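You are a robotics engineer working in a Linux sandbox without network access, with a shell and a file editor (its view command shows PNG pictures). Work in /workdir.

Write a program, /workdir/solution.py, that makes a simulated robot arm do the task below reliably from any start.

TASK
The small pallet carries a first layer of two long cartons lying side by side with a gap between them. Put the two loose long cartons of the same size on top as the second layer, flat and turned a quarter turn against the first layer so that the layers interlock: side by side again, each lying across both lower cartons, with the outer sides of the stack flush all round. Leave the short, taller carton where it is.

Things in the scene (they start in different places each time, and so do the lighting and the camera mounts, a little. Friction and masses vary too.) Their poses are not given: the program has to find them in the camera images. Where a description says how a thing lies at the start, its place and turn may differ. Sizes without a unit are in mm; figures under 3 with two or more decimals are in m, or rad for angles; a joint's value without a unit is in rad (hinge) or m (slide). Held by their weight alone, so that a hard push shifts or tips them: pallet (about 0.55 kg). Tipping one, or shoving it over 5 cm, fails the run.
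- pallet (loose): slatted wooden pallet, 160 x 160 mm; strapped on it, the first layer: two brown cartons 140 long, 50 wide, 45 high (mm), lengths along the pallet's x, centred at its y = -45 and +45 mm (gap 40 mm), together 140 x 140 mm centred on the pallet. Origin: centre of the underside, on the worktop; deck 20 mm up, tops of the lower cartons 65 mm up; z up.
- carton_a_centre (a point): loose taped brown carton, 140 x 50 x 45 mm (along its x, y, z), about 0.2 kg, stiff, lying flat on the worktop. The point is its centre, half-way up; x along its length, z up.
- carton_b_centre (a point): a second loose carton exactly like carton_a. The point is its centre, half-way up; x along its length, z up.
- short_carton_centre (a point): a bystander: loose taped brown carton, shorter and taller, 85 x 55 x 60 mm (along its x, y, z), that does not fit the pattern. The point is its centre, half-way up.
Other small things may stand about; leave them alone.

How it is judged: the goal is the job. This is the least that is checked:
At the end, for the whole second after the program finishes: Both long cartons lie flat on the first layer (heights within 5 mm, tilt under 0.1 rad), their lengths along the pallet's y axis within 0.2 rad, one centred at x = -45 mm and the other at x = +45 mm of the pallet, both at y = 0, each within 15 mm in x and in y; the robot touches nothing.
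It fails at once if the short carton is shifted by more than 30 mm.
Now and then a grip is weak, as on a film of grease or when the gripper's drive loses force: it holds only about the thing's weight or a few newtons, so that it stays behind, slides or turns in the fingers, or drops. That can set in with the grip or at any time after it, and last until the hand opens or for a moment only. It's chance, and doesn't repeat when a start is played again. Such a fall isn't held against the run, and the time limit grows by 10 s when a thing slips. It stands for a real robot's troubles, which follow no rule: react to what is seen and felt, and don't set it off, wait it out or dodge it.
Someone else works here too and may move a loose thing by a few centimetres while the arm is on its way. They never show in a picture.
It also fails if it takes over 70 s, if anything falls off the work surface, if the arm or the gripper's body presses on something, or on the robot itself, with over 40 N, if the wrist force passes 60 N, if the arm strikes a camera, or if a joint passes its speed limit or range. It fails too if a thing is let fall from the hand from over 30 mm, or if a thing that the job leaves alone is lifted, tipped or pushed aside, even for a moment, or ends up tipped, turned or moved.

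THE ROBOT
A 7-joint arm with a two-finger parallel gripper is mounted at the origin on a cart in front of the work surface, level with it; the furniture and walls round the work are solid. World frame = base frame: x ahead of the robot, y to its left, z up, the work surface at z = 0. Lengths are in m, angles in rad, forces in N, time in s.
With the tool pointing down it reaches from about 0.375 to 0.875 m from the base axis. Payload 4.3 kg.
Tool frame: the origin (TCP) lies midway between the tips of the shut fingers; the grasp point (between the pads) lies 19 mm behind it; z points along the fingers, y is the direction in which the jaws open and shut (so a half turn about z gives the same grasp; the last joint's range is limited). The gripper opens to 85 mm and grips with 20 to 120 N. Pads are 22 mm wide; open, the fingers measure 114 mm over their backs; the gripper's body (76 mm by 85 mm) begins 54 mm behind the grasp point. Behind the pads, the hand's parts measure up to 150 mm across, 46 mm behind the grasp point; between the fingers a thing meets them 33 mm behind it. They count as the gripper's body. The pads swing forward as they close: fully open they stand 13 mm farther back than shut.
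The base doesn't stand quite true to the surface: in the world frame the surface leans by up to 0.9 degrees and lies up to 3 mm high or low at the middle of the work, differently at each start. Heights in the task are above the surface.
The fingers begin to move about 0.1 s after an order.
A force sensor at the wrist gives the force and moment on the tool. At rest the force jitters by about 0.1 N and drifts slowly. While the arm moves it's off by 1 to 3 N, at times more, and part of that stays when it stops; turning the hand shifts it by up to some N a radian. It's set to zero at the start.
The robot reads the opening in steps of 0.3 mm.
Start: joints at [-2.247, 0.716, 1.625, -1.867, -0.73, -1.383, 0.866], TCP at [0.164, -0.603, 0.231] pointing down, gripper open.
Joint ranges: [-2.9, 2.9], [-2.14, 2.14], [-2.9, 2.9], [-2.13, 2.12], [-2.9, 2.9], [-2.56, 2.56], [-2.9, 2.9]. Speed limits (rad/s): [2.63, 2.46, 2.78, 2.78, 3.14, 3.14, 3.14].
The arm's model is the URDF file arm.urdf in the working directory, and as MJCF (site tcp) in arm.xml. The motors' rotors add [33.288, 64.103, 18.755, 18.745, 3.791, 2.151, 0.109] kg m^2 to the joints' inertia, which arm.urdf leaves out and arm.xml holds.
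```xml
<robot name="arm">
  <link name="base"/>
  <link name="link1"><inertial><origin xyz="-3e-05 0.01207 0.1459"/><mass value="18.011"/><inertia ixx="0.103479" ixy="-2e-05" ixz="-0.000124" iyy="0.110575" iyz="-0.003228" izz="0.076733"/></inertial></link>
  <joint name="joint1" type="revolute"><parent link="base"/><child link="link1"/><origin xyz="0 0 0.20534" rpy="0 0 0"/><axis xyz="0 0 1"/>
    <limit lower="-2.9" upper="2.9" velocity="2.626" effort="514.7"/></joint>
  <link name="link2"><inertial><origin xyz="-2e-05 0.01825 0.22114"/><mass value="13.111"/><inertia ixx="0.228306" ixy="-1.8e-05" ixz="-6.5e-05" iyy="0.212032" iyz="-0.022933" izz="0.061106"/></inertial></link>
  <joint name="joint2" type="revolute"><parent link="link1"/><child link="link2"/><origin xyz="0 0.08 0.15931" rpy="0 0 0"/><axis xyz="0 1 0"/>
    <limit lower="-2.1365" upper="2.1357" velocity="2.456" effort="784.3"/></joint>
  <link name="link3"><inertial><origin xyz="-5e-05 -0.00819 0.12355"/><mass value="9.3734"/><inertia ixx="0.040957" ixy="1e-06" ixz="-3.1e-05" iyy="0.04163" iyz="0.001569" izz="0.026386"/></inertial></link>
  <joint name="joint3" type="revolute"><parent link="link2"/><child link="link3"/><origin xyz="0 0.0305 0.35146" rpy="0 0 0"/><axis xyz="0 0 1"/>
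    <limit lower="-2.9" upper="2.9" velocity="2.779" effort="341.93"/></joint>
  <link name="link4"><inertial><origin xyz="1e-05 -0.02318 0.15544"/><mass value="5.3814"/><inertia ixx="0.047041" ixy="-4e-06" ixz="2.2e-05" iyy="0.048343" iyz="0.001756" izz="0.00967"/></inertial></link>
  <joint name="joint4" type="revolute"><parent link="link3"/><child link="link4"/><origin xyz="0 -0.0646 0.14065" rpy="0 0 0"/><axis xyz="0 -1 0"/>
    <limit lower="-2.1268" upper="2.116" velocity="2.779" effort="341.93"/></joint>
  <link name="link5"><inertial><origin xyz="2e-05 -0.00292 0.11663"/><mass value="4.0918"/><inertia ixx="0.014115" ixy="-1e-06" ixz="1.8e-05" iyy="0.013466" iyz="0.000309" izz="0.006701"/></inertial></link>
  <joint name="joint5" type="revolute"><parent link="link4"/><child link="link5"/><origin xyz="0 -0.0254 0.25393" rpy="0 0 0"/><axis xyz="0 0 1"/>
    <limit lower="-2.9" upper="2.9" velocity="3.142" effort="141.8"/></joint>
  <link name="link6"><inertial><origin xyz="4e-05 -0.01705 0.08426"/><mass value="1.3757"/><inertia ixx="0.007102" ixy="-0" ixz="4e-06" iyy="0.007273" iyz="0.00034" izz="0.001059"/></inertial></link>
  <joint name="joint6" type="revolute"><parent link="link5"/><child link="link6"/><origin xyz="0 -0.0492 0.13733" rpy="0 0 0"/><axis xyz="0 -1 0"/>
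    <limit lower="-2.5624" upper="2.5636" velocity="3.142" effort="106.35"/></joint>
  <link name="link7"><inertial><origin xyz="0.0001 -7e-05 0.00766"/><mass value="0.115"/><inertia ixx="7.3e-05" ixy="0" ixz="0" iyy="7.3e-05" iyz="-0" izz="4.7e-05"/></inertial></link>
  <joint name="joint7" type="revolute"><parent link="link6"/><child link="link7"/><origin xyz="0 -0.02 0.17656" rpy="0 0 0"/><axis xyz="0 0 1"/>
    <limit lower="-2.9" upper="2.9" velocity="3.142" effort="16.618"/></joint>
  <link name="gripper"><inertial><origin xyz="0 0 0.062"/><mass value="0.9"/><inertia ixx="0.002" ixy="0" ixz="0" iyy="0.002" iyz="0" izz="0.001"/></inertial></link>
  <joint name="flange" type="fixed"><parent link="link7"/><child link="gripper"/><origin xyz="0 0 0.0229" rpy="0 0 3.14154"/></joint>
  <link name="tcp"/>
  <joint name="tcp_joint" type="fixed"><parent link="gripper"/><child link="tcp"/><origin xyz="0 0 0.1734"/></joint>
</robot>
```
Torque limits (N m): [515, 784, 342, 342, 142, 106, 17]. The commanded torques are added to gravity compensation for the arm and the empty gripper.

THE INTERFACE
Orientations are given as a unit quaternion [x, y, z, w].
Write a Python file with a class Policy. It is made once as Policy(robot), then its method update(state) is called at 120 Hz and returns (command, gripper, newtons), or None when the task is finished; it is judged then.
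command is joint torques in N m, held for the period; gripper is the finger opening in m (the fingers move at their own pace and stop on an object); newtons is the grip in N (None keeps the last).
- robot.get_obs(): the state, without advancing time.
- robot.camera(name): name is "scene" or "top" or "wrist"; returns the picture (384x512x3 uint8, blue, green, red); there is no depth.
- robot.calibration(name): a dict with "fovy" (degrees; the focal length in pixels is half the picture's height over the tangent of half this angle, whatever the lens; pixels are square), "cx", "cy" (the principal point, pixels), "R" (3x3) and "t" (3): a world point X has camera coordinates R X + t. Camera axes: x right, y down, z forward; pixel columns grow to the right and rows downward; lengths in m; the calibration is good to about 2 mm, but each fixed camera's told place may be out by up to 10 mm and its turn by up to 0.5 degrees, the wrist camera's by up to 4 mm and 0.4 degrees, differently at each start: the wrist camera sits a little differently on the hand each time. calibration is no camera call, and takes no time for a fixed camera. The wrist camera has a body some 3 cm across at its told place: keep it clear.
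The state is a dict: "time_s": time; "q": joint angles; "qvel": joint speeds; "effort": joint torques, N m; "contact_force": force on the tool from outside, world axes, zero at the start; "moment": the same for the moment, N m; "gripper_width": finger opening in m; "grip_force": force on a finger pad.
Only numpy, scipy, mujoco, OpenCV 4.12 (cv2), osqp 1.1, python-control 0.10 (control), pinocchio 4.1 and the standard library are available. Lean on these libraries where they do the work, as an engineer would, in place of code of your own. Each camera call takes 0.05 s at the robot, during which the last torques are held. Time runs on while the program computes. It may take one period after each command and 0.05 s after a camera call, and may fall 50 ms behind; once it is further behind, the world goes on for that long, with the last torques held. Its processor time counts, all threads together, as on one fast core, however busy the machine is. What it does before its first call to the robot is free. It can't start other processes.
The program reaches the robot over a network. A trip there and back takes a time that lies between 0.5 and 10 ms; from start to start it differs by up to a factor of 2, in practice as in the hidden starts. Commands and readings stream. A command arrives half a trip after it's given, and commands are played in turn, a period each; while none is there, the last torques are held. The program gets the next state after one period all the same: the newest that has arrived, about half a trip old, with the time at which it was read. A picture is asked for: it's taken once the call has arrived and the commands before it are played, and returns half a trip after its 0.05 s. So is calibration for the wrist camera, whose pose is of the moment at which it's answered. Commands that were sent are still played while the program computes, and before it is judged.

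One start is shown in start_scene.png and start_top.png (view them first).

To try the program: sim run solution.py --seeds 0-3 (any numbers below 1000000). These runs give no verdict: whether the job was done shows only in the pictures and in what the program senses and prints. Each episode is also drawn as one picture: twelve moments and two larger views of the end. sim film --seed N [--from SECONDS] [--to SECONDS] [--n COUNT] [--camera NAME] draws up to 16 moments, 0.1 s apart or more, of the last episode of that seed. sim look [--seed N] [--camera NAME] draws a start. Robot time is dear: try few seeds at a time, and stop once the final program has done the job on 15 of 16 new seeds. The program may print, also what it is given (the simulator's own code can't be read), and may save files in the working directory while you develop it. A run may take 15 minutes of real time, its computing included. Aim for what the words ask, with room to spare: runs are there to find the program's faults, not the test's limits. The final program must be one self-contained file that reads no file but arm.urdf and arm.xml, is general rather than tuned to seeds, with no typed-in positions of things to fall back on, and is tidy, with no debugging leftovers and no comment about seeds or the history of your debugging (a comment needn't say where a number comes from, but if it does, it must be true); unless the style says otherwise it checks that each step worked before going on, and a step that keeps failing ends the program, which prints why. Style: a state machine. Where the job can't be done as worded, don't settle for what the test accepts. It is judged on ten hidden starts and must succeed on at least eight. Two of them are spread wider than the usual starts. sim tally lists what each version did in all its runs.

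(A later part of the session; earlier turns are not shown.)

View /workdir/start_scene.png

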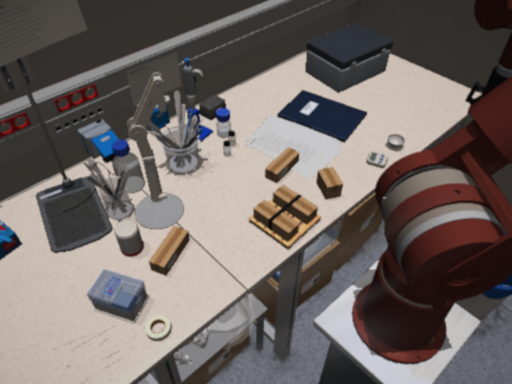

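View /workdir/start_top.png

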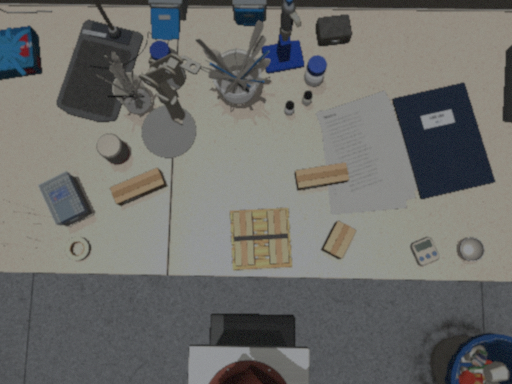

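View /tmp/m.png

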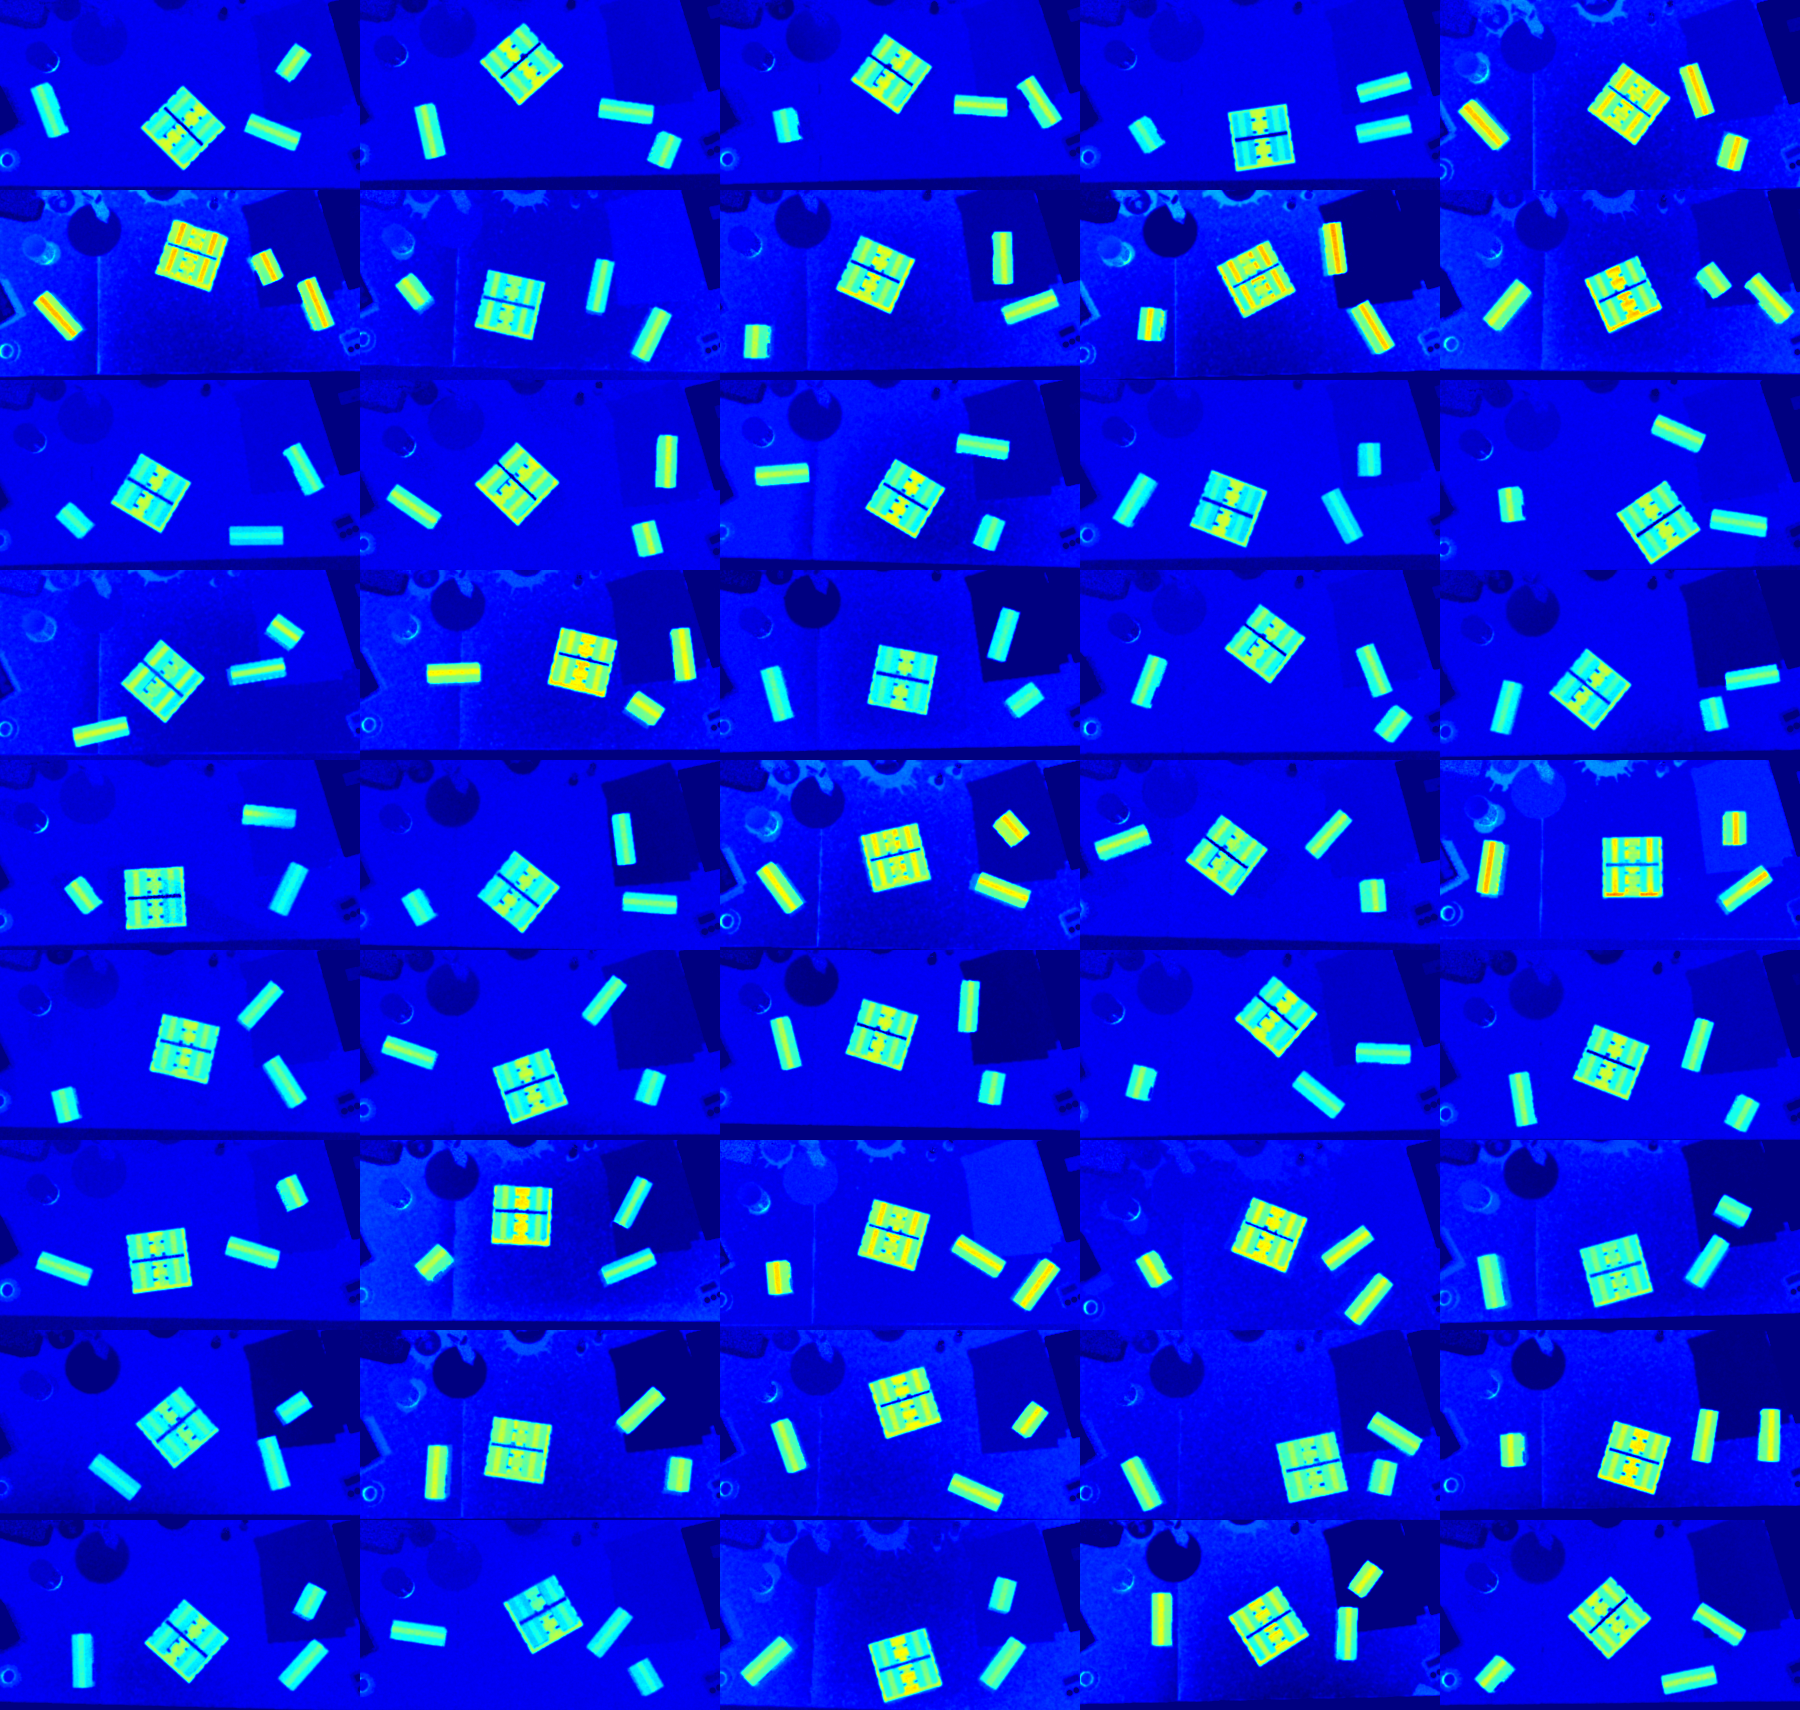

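```bash
cd /workdir; cat > dev/collect.py <<'E'
import numpy as np, pickle, cv2, mujoco, time
from scipy.interpolate import CubicSpline
from scipy.spatial.transform import Rotation
np.set_printoptions(precision=4,suppress=True,linewidth=160)
def down(p,yaw):
    T=np.eye(4);c,s=np.cos(yaw),np.sin(yaw);T[:3,:3]=[[c,s,0],[s,-c,0],[0,0,-1]];T[:3,3]=p;return T
class Policy:
    def __init__(s, robot):
        s.m=mujoco.MjModel.from_xml_path('arm.xml');s.m.opt.gravity[:]=0;s.d=mujoco.MjData(s.m)
        s.r=robot;s.log=[];s.pics=[];s.I=np.zeros(7);s.g=s.run();s.w=.085;s.ref=None
    def fk(s,q):
        s.d.qpos[:]=q;mujoco.mj_kinematics(s.m,s.d);mujoco.mj_comPos(s.m,s.d)
        T=np.eye(4);T[:3,:3]=s.d.site_xmat[0].reshape(3,3);T[:3,3]=s.d.site_xpos[0];return T
    def ik(s,T,q):
        q=q.copy();J=np.zeros((6,7));fr=[0,1,3,4,5,6]
        for _ in range(40):
            A=s.fk(q);e=np.r_[T[:3,3]-A[:3,3],cv2.Rodrigues(T[:3,:3]@A[:3,:3].T)[0].ravel()]
            if abs(e).max()<1e-5:break
            mujoco.mj_jacSite(s.m,s.d,J[:3],J[3:],0);dq=np.linalg.solve(J[:,fr],e);q[fr]+=dq*min(1,.4/abs(dq).max())
        return q
    def go(s,q1,dur):
        q0=s.ref[0].copy();t0=s.st['time_s']
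        while True:
            u=min(1,(s.st['time_s']-t0)/dur);D=q1-q0
            u2=min(1,u+.012/dur)
            s.ref=(q0+D*(10*u**3-15*u**4+6*u**5),D*30*u*u*(1-u)**2/dur,D*60*u2*(1-u2)*(1-2*u2)/dur**2)
            yield
            if u>=1:break
        for _ in range(40):yield
    def snap(s,tag,names=('wrist',)):
        for n in names:
            s.pics.append(dict(tag=tag,name=n,im=s.r.camera(n),cal=s.r.calibration(n),T=s.fk(s.st['q']),st=s.st))
    def run(s):
        s.snap('start',('top','scene','wrist'))
        im,c=s.pics[0]['im'],s.pics[0]['cal'];f=192/np.tan(np.radians(c['fovy'])/2)
        xs=.3+np.arange(250)*.002;ys=-.5+np.arange(500)*.002;X,Y=np.meshgrid(xs,ys)
        P=np.stack([X,Y,0*X+.035],-1)@c['R'].T+c['t']
        L=np.log(im.astype('f')+4);b=cv2.remap(L[...,2]-L[...,0],(f*P[...,0]/P[...,2]+c['cx']).astype('f'),(f*P[...,1]/P[...,2]+c['cy']).astype('f'),1)
        mk=(b-np.median(b)>.22).astype('uint8');mk=cv2.morphologyEx(cv2.morphologyEx(mk,cv2.MORPH_OPEN,np.ones((3,3))),cv2.MORPH_CLOSE,np.ones((8,8)))
        cs=sorted(cv2.findContours(mk,0,1)[0],key=cv2.contourArea)[::-1][:3];ob=[]
        for k in cs:
            (u,v),(a,bb),an=cv2.minAreaRect(k);ob.append((.3+u*.002,-.5+v*.002,np.radians(an)+(np.pi/2 if bb>a else 0)))
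        print(np.array(ob));s.ob=ob
        yield
        def tgt(x,y,z,yaw):
            az=np.arctan2(y,x);rel=(yaw-az+np.pi/2)%np.pi-np.pi/2
            return s.ik(down([x,y,z],yaw if 0 else az+rel),np.array([az+.5,.8,-.7,-1.6,.7,-.8,-.5-rel]))
        first=True
        for i,zs in ((1,(.16,.075)),(0,(.2,.14)),(2,(.16,.075))):
            x,y,a=ob[i]
            if i==0 and x>.62: zs=(.2,)
            yield from s.go(tgt(x,y,zs[0]+.03,a),2.8 if first else 1.6);first=False
            for z in zs:
                yield from s.go(tgt(x,y,z,a),.8);s.snap(f'{i}_{z}',('wrist','scene') if z==zs[0] else ('wrist',));yield
            if i==2:
                for w in (.07,.05,0.):
                    s.w=w
                    for _ in range(90):yield
                    s.snap(f'w{w}');yield
            yield from s.go(tgt(x,y,.2,a),.8)
    def update(s,st):
        s.st=st
        if s.ref is None:s.ref=(st['q'].copy(),np.zeros(7),np.zeros(7))
        try:next(s.g)
        except StopIteration:
            pickle.dump((s.log,s.pics,s.ob),open(f'/workdir/dev/col_{int(time.time())}.pkl','wb'));return None
        q,v,a=s.ref;e=q-st['q'];w=20
        s.I+=e*w*w*5/120
        s.d.qpos[:]=st['q'];s.d.qvel[:]=v;mujoco.mj_forward(s.m,s.d)
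        tau=np.zeros(7);mujoco.mj_mulM(s.m,s.d,tau,a+w*w*e+1.6*w*(v-st['qvel'])+s.I);tau+=s.d.qfrc_bias
        ff=np.zeros(7);mujoco.mj_mulM(s.m,s.d,ff,a);ff+=s.d.qfrc_bias
        s.log.append(np.r_[st['time_s'],e,v,tau-ff,st['contact_force'],st['gripper_width'],s.fk(q)[:3,3]-s.fk(st['q'])[:3,3],s.fk(q)[:3,3]])
        return tau,s.w,40
E
python - <<'E'
import sys;sys.path.insert(0,'dev')
from collect import *
p=Policy(None);q0=np.array([-2.247, 0.716, 1.625, -1.867, -0.73, -1.383, 0.866])
for x,y in ((.5,.35),(.42,-.35),(.7,-.25),(.42,.15)):
    az=np.arctan2(y,x);q1=p.ik(down([x,y,.19],az),np.array([az+.5,.8,-.7,-1.6,.7,-.8,-.5]))
    print(q1);print(np.array([np.r_[p.fk(q0+(q1-q0)*u)[:3,3],p.fk(q0+(q1-q0)*u)[2,2]] for u in np.linspace(0,1,9)]).T)
E
```

```text
[ 1.0377  0.8795 -0.7    -1.3158  0.5752 -1.149  -0.3252]
[[ 0.1641  0.298   0.389   0.4436  0.4745  0.4943  0.5103  0.5184  0.5   ]
 [-0.6031 -0.4949 -0.3686 -0.243  -0.1275 -0.0214  0.0849  0.2055  0.35  ]
 [ 0.2312  0.1684  0.1246  0.096   0.08    0.077   0.0905  0.1262  0.19  ]
 [-1.     -0.9768 -0.9289 -0.8867 -0.8715 -0.8899 -0.9328 -0.9787 -1.    ]]
[-0.2063  0.779  -0.7    -1.5093  0.5469 -1.0557 -0.3429]
[[ 0.1641  0.2153  0.2501  0.2732  0.2905  0.3082  0.3324  0.3687  0.42  ]
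 [-0.6031 -0.5296 -0.4592 -0.4009 -0.3601 -0.3384 -0.3341 -0.3414 -0.35  ]
 [ 0.2312  0.1671  0.124   0.0975  0.0842  0.0833  0.0972  0.1308  0.19  ]
 [-1.     -0.9782 -0.9331 -0.893  -0.878  -0.8946 -0.935  -0.9791 -1.    ]]
[-0.0642  1.1002 -0.7    -0.8283  0.6255 -1.3738 -0.2263]
[[ 0.1641  0.2325  0.2904  0.3398  0.3866  0.4393  0.5076  0.5965  0.7   ]
 [-0.6031 -0.5465 -0.4908 -0.4442 -0.4108 -0.3887 -0.3682 -0.3303 -0.25  ]
 [ 0.2312  0.1729  0.1286  0.0963  0.0758  0.0705  0.0855  0.1254  0.19  ]
 [-1.     -0.9737 -0.9206 -0.8764 -0.8647 -0.8895 -0.9365 -0.9813 -1.    ]]
[ 0.9293  0.614  -0.7    -1.7885  0.4859 -0.9188 -0.3267]
[[ 0.1641  0.2827  0.353   0.3862  0.3974  0.4003  0.4041  0.412   0.42  ]
 [-0.6031 -0.488  -0.3622 -0.245  -0.1452 -0.0629  0.0078  0.0761  0.15  ]
 [ 0.2312  0.1662  0.1248  0.102   0.0935  0.0966  0.1118  0.1417  0.19  ]
 [-1.     -0.9806 -0.9407 -0.9054 -0.8925 -0.9074 -0.9431 -0.9818 -1.    ]]
```

```bash
cd /workdir; python - <<'E'
s=open('dev/collect.py').read()
old=s[s.index("    def go(s"):s.index("    def snap")]
new='''    def go(s,q1,dur):
        q0=s.ref[0].copy();A=s.fk(q0);B=s.fk(q1)
        def pol(T,q):
            az=np.arctan2(T[1,3],T[0,3]);rel=(np.arctan2(T[1,0],T[0,0])-az+np.pi)%(2*np.pi)-np.pi
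            return np.array([np.hypot(*T[:2,3]),az,T[2,3],rel,q[2]])
        a,b=pol(A,q0),pol(B,q1);Q=[q0]
        for u in np.linspace(0,1,21)[1:]:
            r,az,z,rel,q3=a+(b-a)*u;q=Q[-1].copy();q[2]=q3;Q.append(s.ik(down([r*np.cos(az),r*np.sin(az),z],az+rel),q))
        sp=CubicSpline(np.linspace(0,1,21),Q);yield;t0=s.st['time_s']
        while True:
            u=min(1,(s.st['time_s']-t0)/dur);u2=min(1,u+.012/dur)
            f=lambda u:(10*u**3-15*u**4+6*u**5,30*u*u*(1-u)**2/dur,60*u*(1-u)*(1-2*u)/dur**2)
            x,xd,_=f(u);x2,xd2,xdd2=f(u2)
            s.ref=(sp(x),sp(x,1)*xd,sp(x2,1)*xdd2+sp(x2,2)*xd2**2)
            yield
            if u>=1:break
        for _ in range(40):yield
'''
open('dev/collect.py','w').write(s.replace(old,new))
E
sim run dev/collect.py --seeds 0; sim run dev/collect.py --seeds 23;  sim run dev/collect.py --seeds 4; ls dev; python -c "import matplotlib"
```

```text
seed 0: ran (21.85 s)
  peaks (forces smoothed over 0.04 s; joint_speed as a share of its limit): {'wrist_N': 1.21, 'joint_speed': 0.9}
  printed:
    [[ 0.4955  0.0085  0.7854]
     [ 0.5423  0.3623  0.3948]
     [ 0.4825 -0.2266  1.1849]]
seed 0 drawn, picture: /workdir/pics/film_2_0.png
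1 run
seed 23: ran (21.94 s, 0.06 s of it while the program computed)
  peaks (forces smoothed over 0.04 s; joint_speed as a share of its limit): {'wrist_N': 1.22, 'joint_speed': 0.88}; upsets: ['carton_a was moved 27 mm at 1.4 s']
  printed:
    [[ 0.5595  0.0681  2.5176]
     [ 0.5855  0.3477  1.9656]
     [ 0.6238 -0.2078  2.4258]]
seed 23 drawn, picture: /workdir/pics/film_3_23.png
1 run
seed 4: ran (21.93 s, 0.05 s of it while the program computed)
  peaks (forces smoothed over 0.04 s; joint_speed as a share of its limit): {'wrist_N': 1.22, 'joint_speed': 0.9}
  printed:
    [[ 0.557  -0.0268  2.4669]
     [ 0.5152  0.3532  0.7243]
     [ 0.587  -0.2061  0.2895]]
seed 4 drawn, picture: /workdir/pics/film_4_4.png
1 run
col_1799218542.pkl
col_1799218587.pkl
col_1799218633.pkl
collect.py
ik.py
probe.pkl
probe.py
tops
```

```bash
cd /workdir; python - <<'E'
import pickle,glob,numpy as np,cv2
np.set_printoptions(precision=4,suppress=True,linewidth=190)
for k,f in enumerate(sorted(glob.glob('dev/col_*.pkl'))):
    log,pics,ob=pickle.load(open(f,'rb'));log=np.array(log)
    print('maxe',abs(log[:,1:8]).max(0),'cart',abs(log[:,26:29]).max(0))
    for j in range(7):
        v=log[:,8+j];m=abs(v)>.03
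        print(j,np.linalg.lstsq(np.c_[np.sign(v),v,np.ones(len(v))][m],log[m,15+j],rcond=None)[0],end=' ')
    print()
    for p in pics:
        if p['name']=='wrist':
            C=np.eye(4);C[:3,:3]=p['cal']['R'];C[:3,3]=p['cal']['t'];H=np.linalg.inv(C@p['T'])
            i=min(np.searchsorted(log[:,0],p['st']['time_s']),len(log)-1)
            print(p['tag'],H[:3,3],H[:3,2],p['cal']['fovy'],p['st']['contact_force'],log[i,26:29],p['st']['gripper_width'])
    I=[p['im'] for p in pics[3:]];I+=[0*I[0]]*(12-len(I))
    cv2.imwrite(f'/tmp/c{k}.png',np.vstack([np.hstack(I[i:i+3]) for i in range(0,12,3)]))
E
```

View /tmp/c0.png

View /tmp/c1.png

View /tmp/c2.png

```text
maxe [0.0025 0.0018 0.0015 0.0037 0.0059 0.0095 0.0218] cart [0.0036 0.002  0.0019]
0 [23.511  26.1815 -0.338 ] 1 [28.3167 37.4009  0.2093] 2 [ 6.9542 11.3439 -6.9542] 3 [21.4563 21.1747 -0.0911] 4 [ 6.4972  7.321  -0.0478] 5 [5.191  5.4603 0.0258] 6 [ 0.6121  0.2964 -0.0244] 
start [ 0.0771 -0.0166 -0.1428] [-0.3026  0.0005  0.9531] 52.051101653402206 [0. 0. 0.] [0. 0. 0.] 0.08533
1_0.16 [ 0.0771 -0.0166 -0.1428] [-0.3026  0.0005  0.9531] 52.051101653402206 [-7.0499 -5.0275 -0.1207] [-0.0002  0.0001  0.    ] 0.085065
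1_0.075 [ 0.0771 -0.0166 -0.1428] [-0.3026  0.0005  0.9531] 52.051101653402206 [-6.7842 -5.1352 -0.1224] [ 0.0001 -0.0004  0.0003] 0.085065
0_0.2 [ 0.0771 -0.0166 -0.1428] [-0.3026  0.0005  0.9531] 52.051101653402206 [-6.6866 -7.8403  0.0823] [-0.0001 -0.      0.0001] 0.085065
0_0.14 [ 0.0771 -0.0166 -0.1428] [-0.3026  0.0005  0.9531] 52.051101653402206 [-6.6646 -7.3557 -0.144 ] [-0.0001 -0.0002  0.0003] 0.085065
2_0.16 [ 0.0771 -0.0166 -0.1428] [-0.3026  0.0005  0.9531] 52.051101653402206 [ 3.0412 -1.8923  0.117 ] [-0.0001  0.0001  0.0001] 0.085065
2_0.075 [ 0.0771 -0.0166 -0.1428] [-0.3026  0.0005  0.9531] 52.051101653402206 [ 3.4465 -1.6428 -0.0602] [-0.0002 -0.      0.0003] 0.085065
w0.07 [ 0.0771 -0.0166 -0.1428] [-0.3027  0.0004  0.9531] 52.051101653402206 [ 3.1686 -1.4177 -0.1277] [-0.0003 -0.      0.0002] 0.06996
w0.05 [ 0.0771 -0.0166 -0.1428] [-0.3026  0.0005  0.9531] 52.051101653402206 [ 3.3217 -1.5708 -0.0005] [-0.      0.0003  0.    ] 0.050085
w0.0 [ 0.0771 -0.0166 -0.1428] [-0.3026  0.0005  0.9531] 52.051101653402206 [ 3.2583 -1.5201 -0.2097] [-0.0001  0.0003 -0.    ] 0.0
maxe [0.0025 0.0018 0.0015 0.0037 0.006  0.0095 0.0209] cart [0.0036 0.0018 0.002 ]
0 [23.163  26.5605 -0.64  ] 1 [29.5921 33.0935  0.0474] 2 [ 6.9492 11.3562 -6.9492] 3 [21.5672 20.8212 -0.0016] 4 [ 6.511   7.1955 -0.0276] 5 [5.1905 5.5306 0.0301] 6 [ 0.5988  0.2946 -0.0281] 
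start [ 0.0771 -0.0166 -0.1428] [-0.3026  0.0005  0.9531] 52.051101653402206 [0. 0. 0.] [0. 0. 0.] 0.08533
1_0.16 [ 0.0771 -0.0166 -0.1428] [-0.3026  0.0005  0.9531] 52.051101653402206 [-8.1954 -2.5909  0.3951] [-0.0002  0.0001  0.    ] 0.085065
1_0.075 [ 0.0771 -0.0166 -0.1428] [-0.3026  0.0005  0.9531] 52.051101653402206 [-8.3008 -2.4421  0.1207] [-0.0001 -0.0002  0.0003] 0.085065
0_0.2 [ 0.0771 -0.0166 -0.1428] [-0.3026  0.0005  0.9531] 52.051101653402206 [-1.9335  2.4929  0.1256] [-0.0001 -0.      0.0001] 0.085065
0_0.14 [ 0.0771 -0.0166 -0.1428] [-0.3026  0.0005  0.9531] 52.051101653402206 [-1.5651  2.6075  0.0796] [-0.0001 -0.0001  0.0002] 0.085065
2_0.16 [ 0.0771 -0.0166 -0.1428] [-0.3026  0.0005  0.9531] 52.051101653402206 [-1.4661  2.4435  0.1352] [-0.0001  0.      0.0001] 0.085065
2_0.075 [ 0.0771 -0.0166 -0.1428] [-0.3026  0.0005  0.9531] 52.051101653402206 [-1.4082  2.2514 -0.0717] [-0.0003 -0.0002  0.0003] 0.085065
w0.07 [ 0.0771 -0.0166 -0.1428] [-0.3026  0.0005  0.9531] 52.051101653402206 [-1.4837  2.2047 -0.1228] [-0.0003 -0.0002  0.0003] 0.06996
w0.05 [ 0.0771 -0.0166 -0.1428] [-0.3026  0.0005  0.9531] 52.051101653402206 [-1.4863  2.1881 -0.2602] [-0.0003  0.      0.0001] 0.050085
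w0.0 [ 0.0771 -0.0166 -0.1428] [-0.3026  0.0005  0.9531] 52.051101653402206 [-1.3184  2.2469 -0.1164] [-0.0001  0.0003  0.    ] 0.0
maxe [0.0024 0.0018 0.0015 0.0037 0.006  0.0095 0.0224] cart [0.0036 0.0019 0.0019]
0 [23.3408 26.4283 -0.682 ] 1 [28.9482 35.7859  0.1157] 2 [ 6.9542 11.3351 -6.9542] 3 [21.5604 20.0427  0.0096] 4 [ 6.5055  7.2533 -0.0397] 5 [5.2354 5.2716 0.021 ] 6 [ 0.6011  0.3249 -0.0133] 
start [ 0.0771 -0.0166 -0.1428] [-0.3026  0.0005  0.9531] 52.051101653402206 [0. 0. 0.] [0. 0. 0.] 0.08533
1_0.16 [ 0.0771 -0.0166 -0.1428] [-0.3026  0.0005  0.9531] 52.051101653402206 [4.8891 0.4186 0.1509] [-0.0002  0.0001  0.    ] 0.085065
1_0.075 [ 0.0771 -0.0166 -0.1428] [-0.3026  0.0005  0.9531] 52.051101653402206 [5.0043 0.3792 0.0818] [-0.0001 -0.0001  0.0003] 0.085065
0_0.2 [ 0.0771 -0.0166 -0.1428] [-0.3026  0.0005  0.9531] 52.051101653402206 [ 1.7706 -1.1618 -0.0064] [-0.0001 -0.0001  0.0002] 0.085065
0_0.14 [ 0.0771 -0.0166 -0.1428] [-0.3026  0.0005  0.9531] 52.051101653402206 [ 1.527  -0.6796  0.1652] [-0.0001 -0.0002  0.0003] 0.085065
2_0.16 [ 0.0771 -0.0166 -0.1428] [-0.3026  0.0005  0.9531] 52.051101653402206 [ 4.162  -0.5675  0.2002] [-0.0001  0.      0.0001] 0.085065
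2_0.075 [ 0.0771 -0.0166 -0.1428] [-0.3026  0.0005  0.9531] 52.051101653402206 [ 4.2395 -0.3946  0.0923] [-0.0002  0.      0.0003] 0.085065
w0.07 [ 0.0771 -0.0166 -0.1428] [-0.3026  0.0005  0.9531] 52.051101653402206 [ 4.2066 -0.4984  0.0637] [-0.0002  0.      0.0003] 0.06996
w0.05 [ 0.0771 -0.0166 -0.1428] [-0.3026  0.0005  0.9531] 52.051101653402206 [ 4.2703 -0.5026  0.0313] [-0.0003  0.      0.0001] 0.050085
w0.0 [ 0.0771 -0.0166 -0.1428] [-0.3026  0.0005  0.9531] 52.051101653402206 [ 4.283  -0.4815  0.0373] [-0.0001  0.0003  0.    ] 0.0
```

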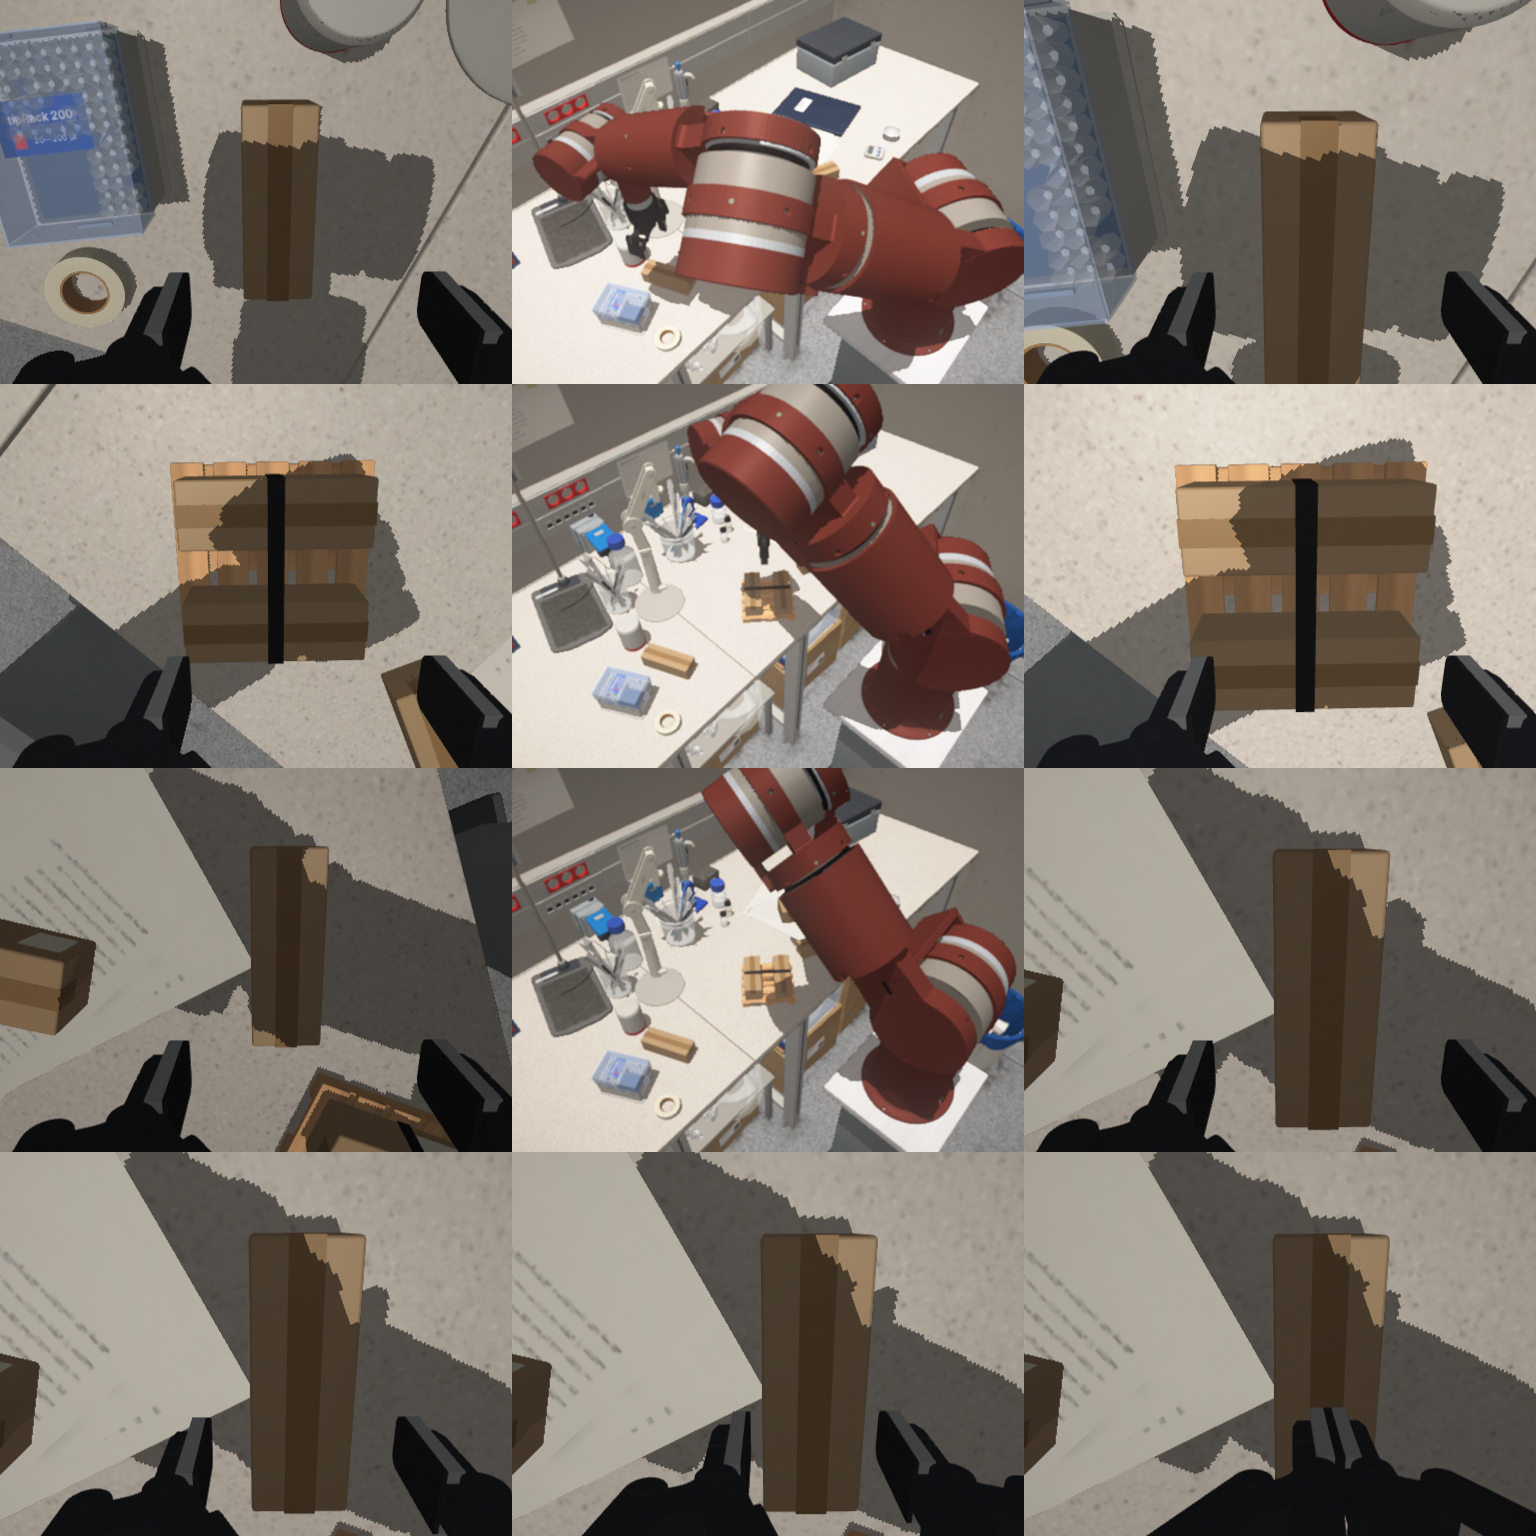

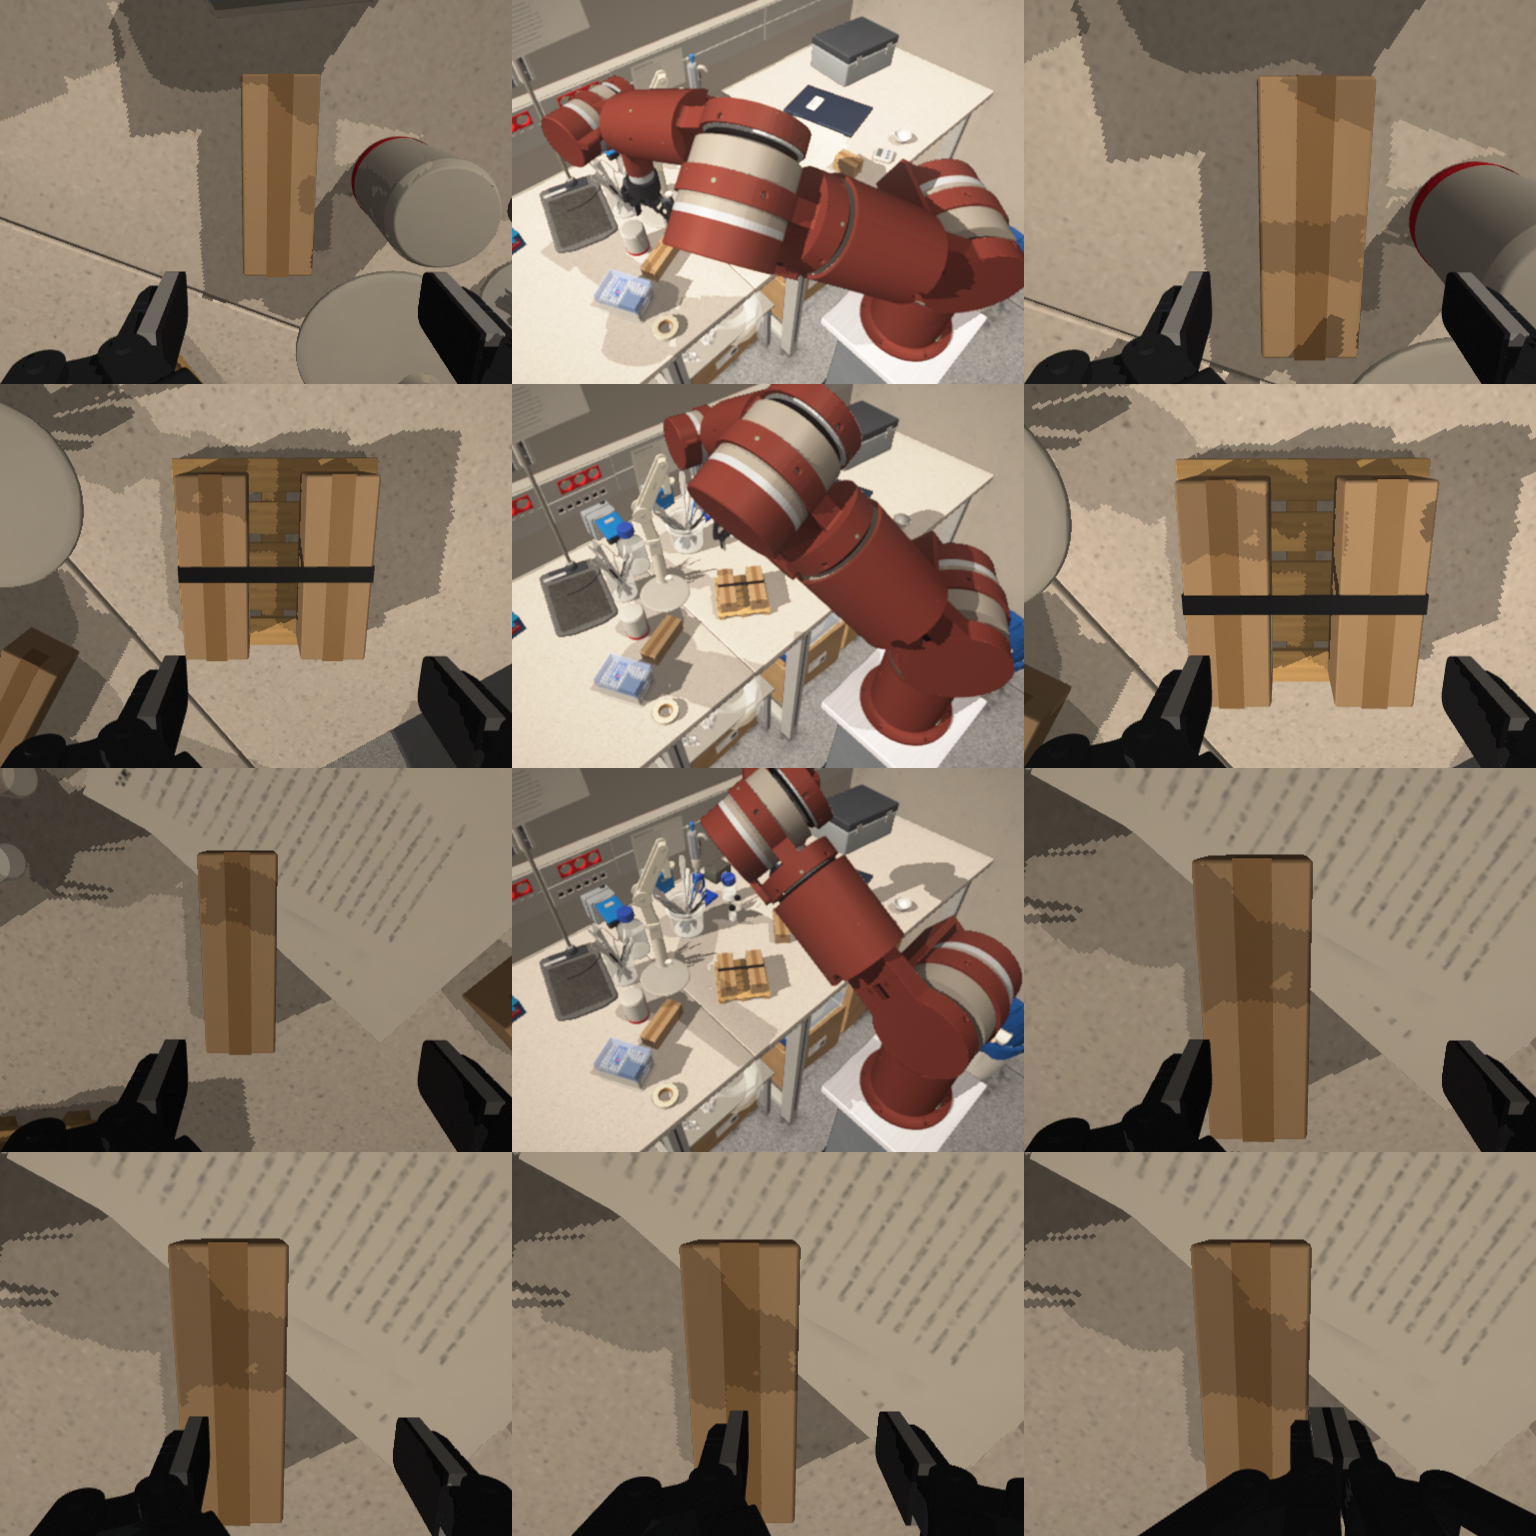

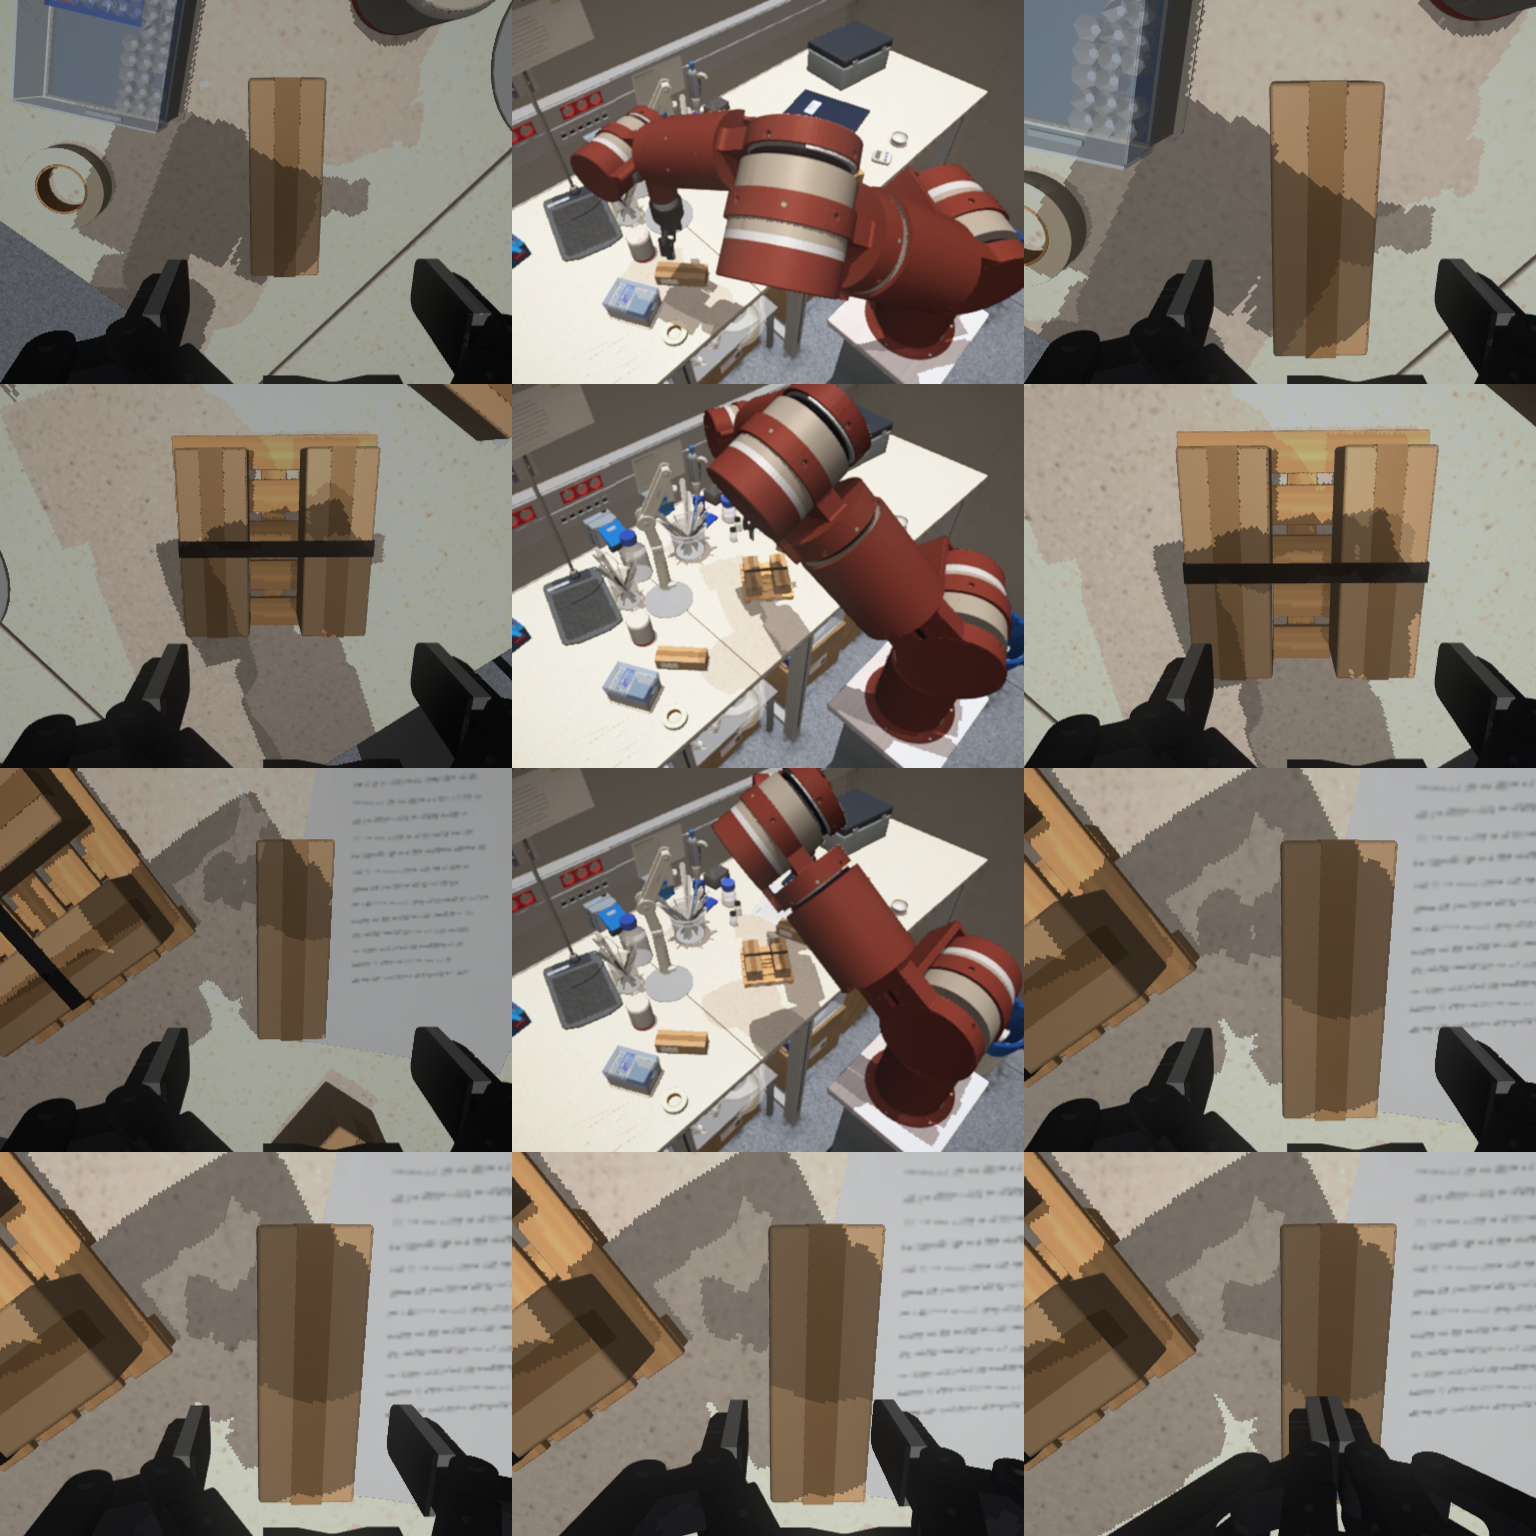

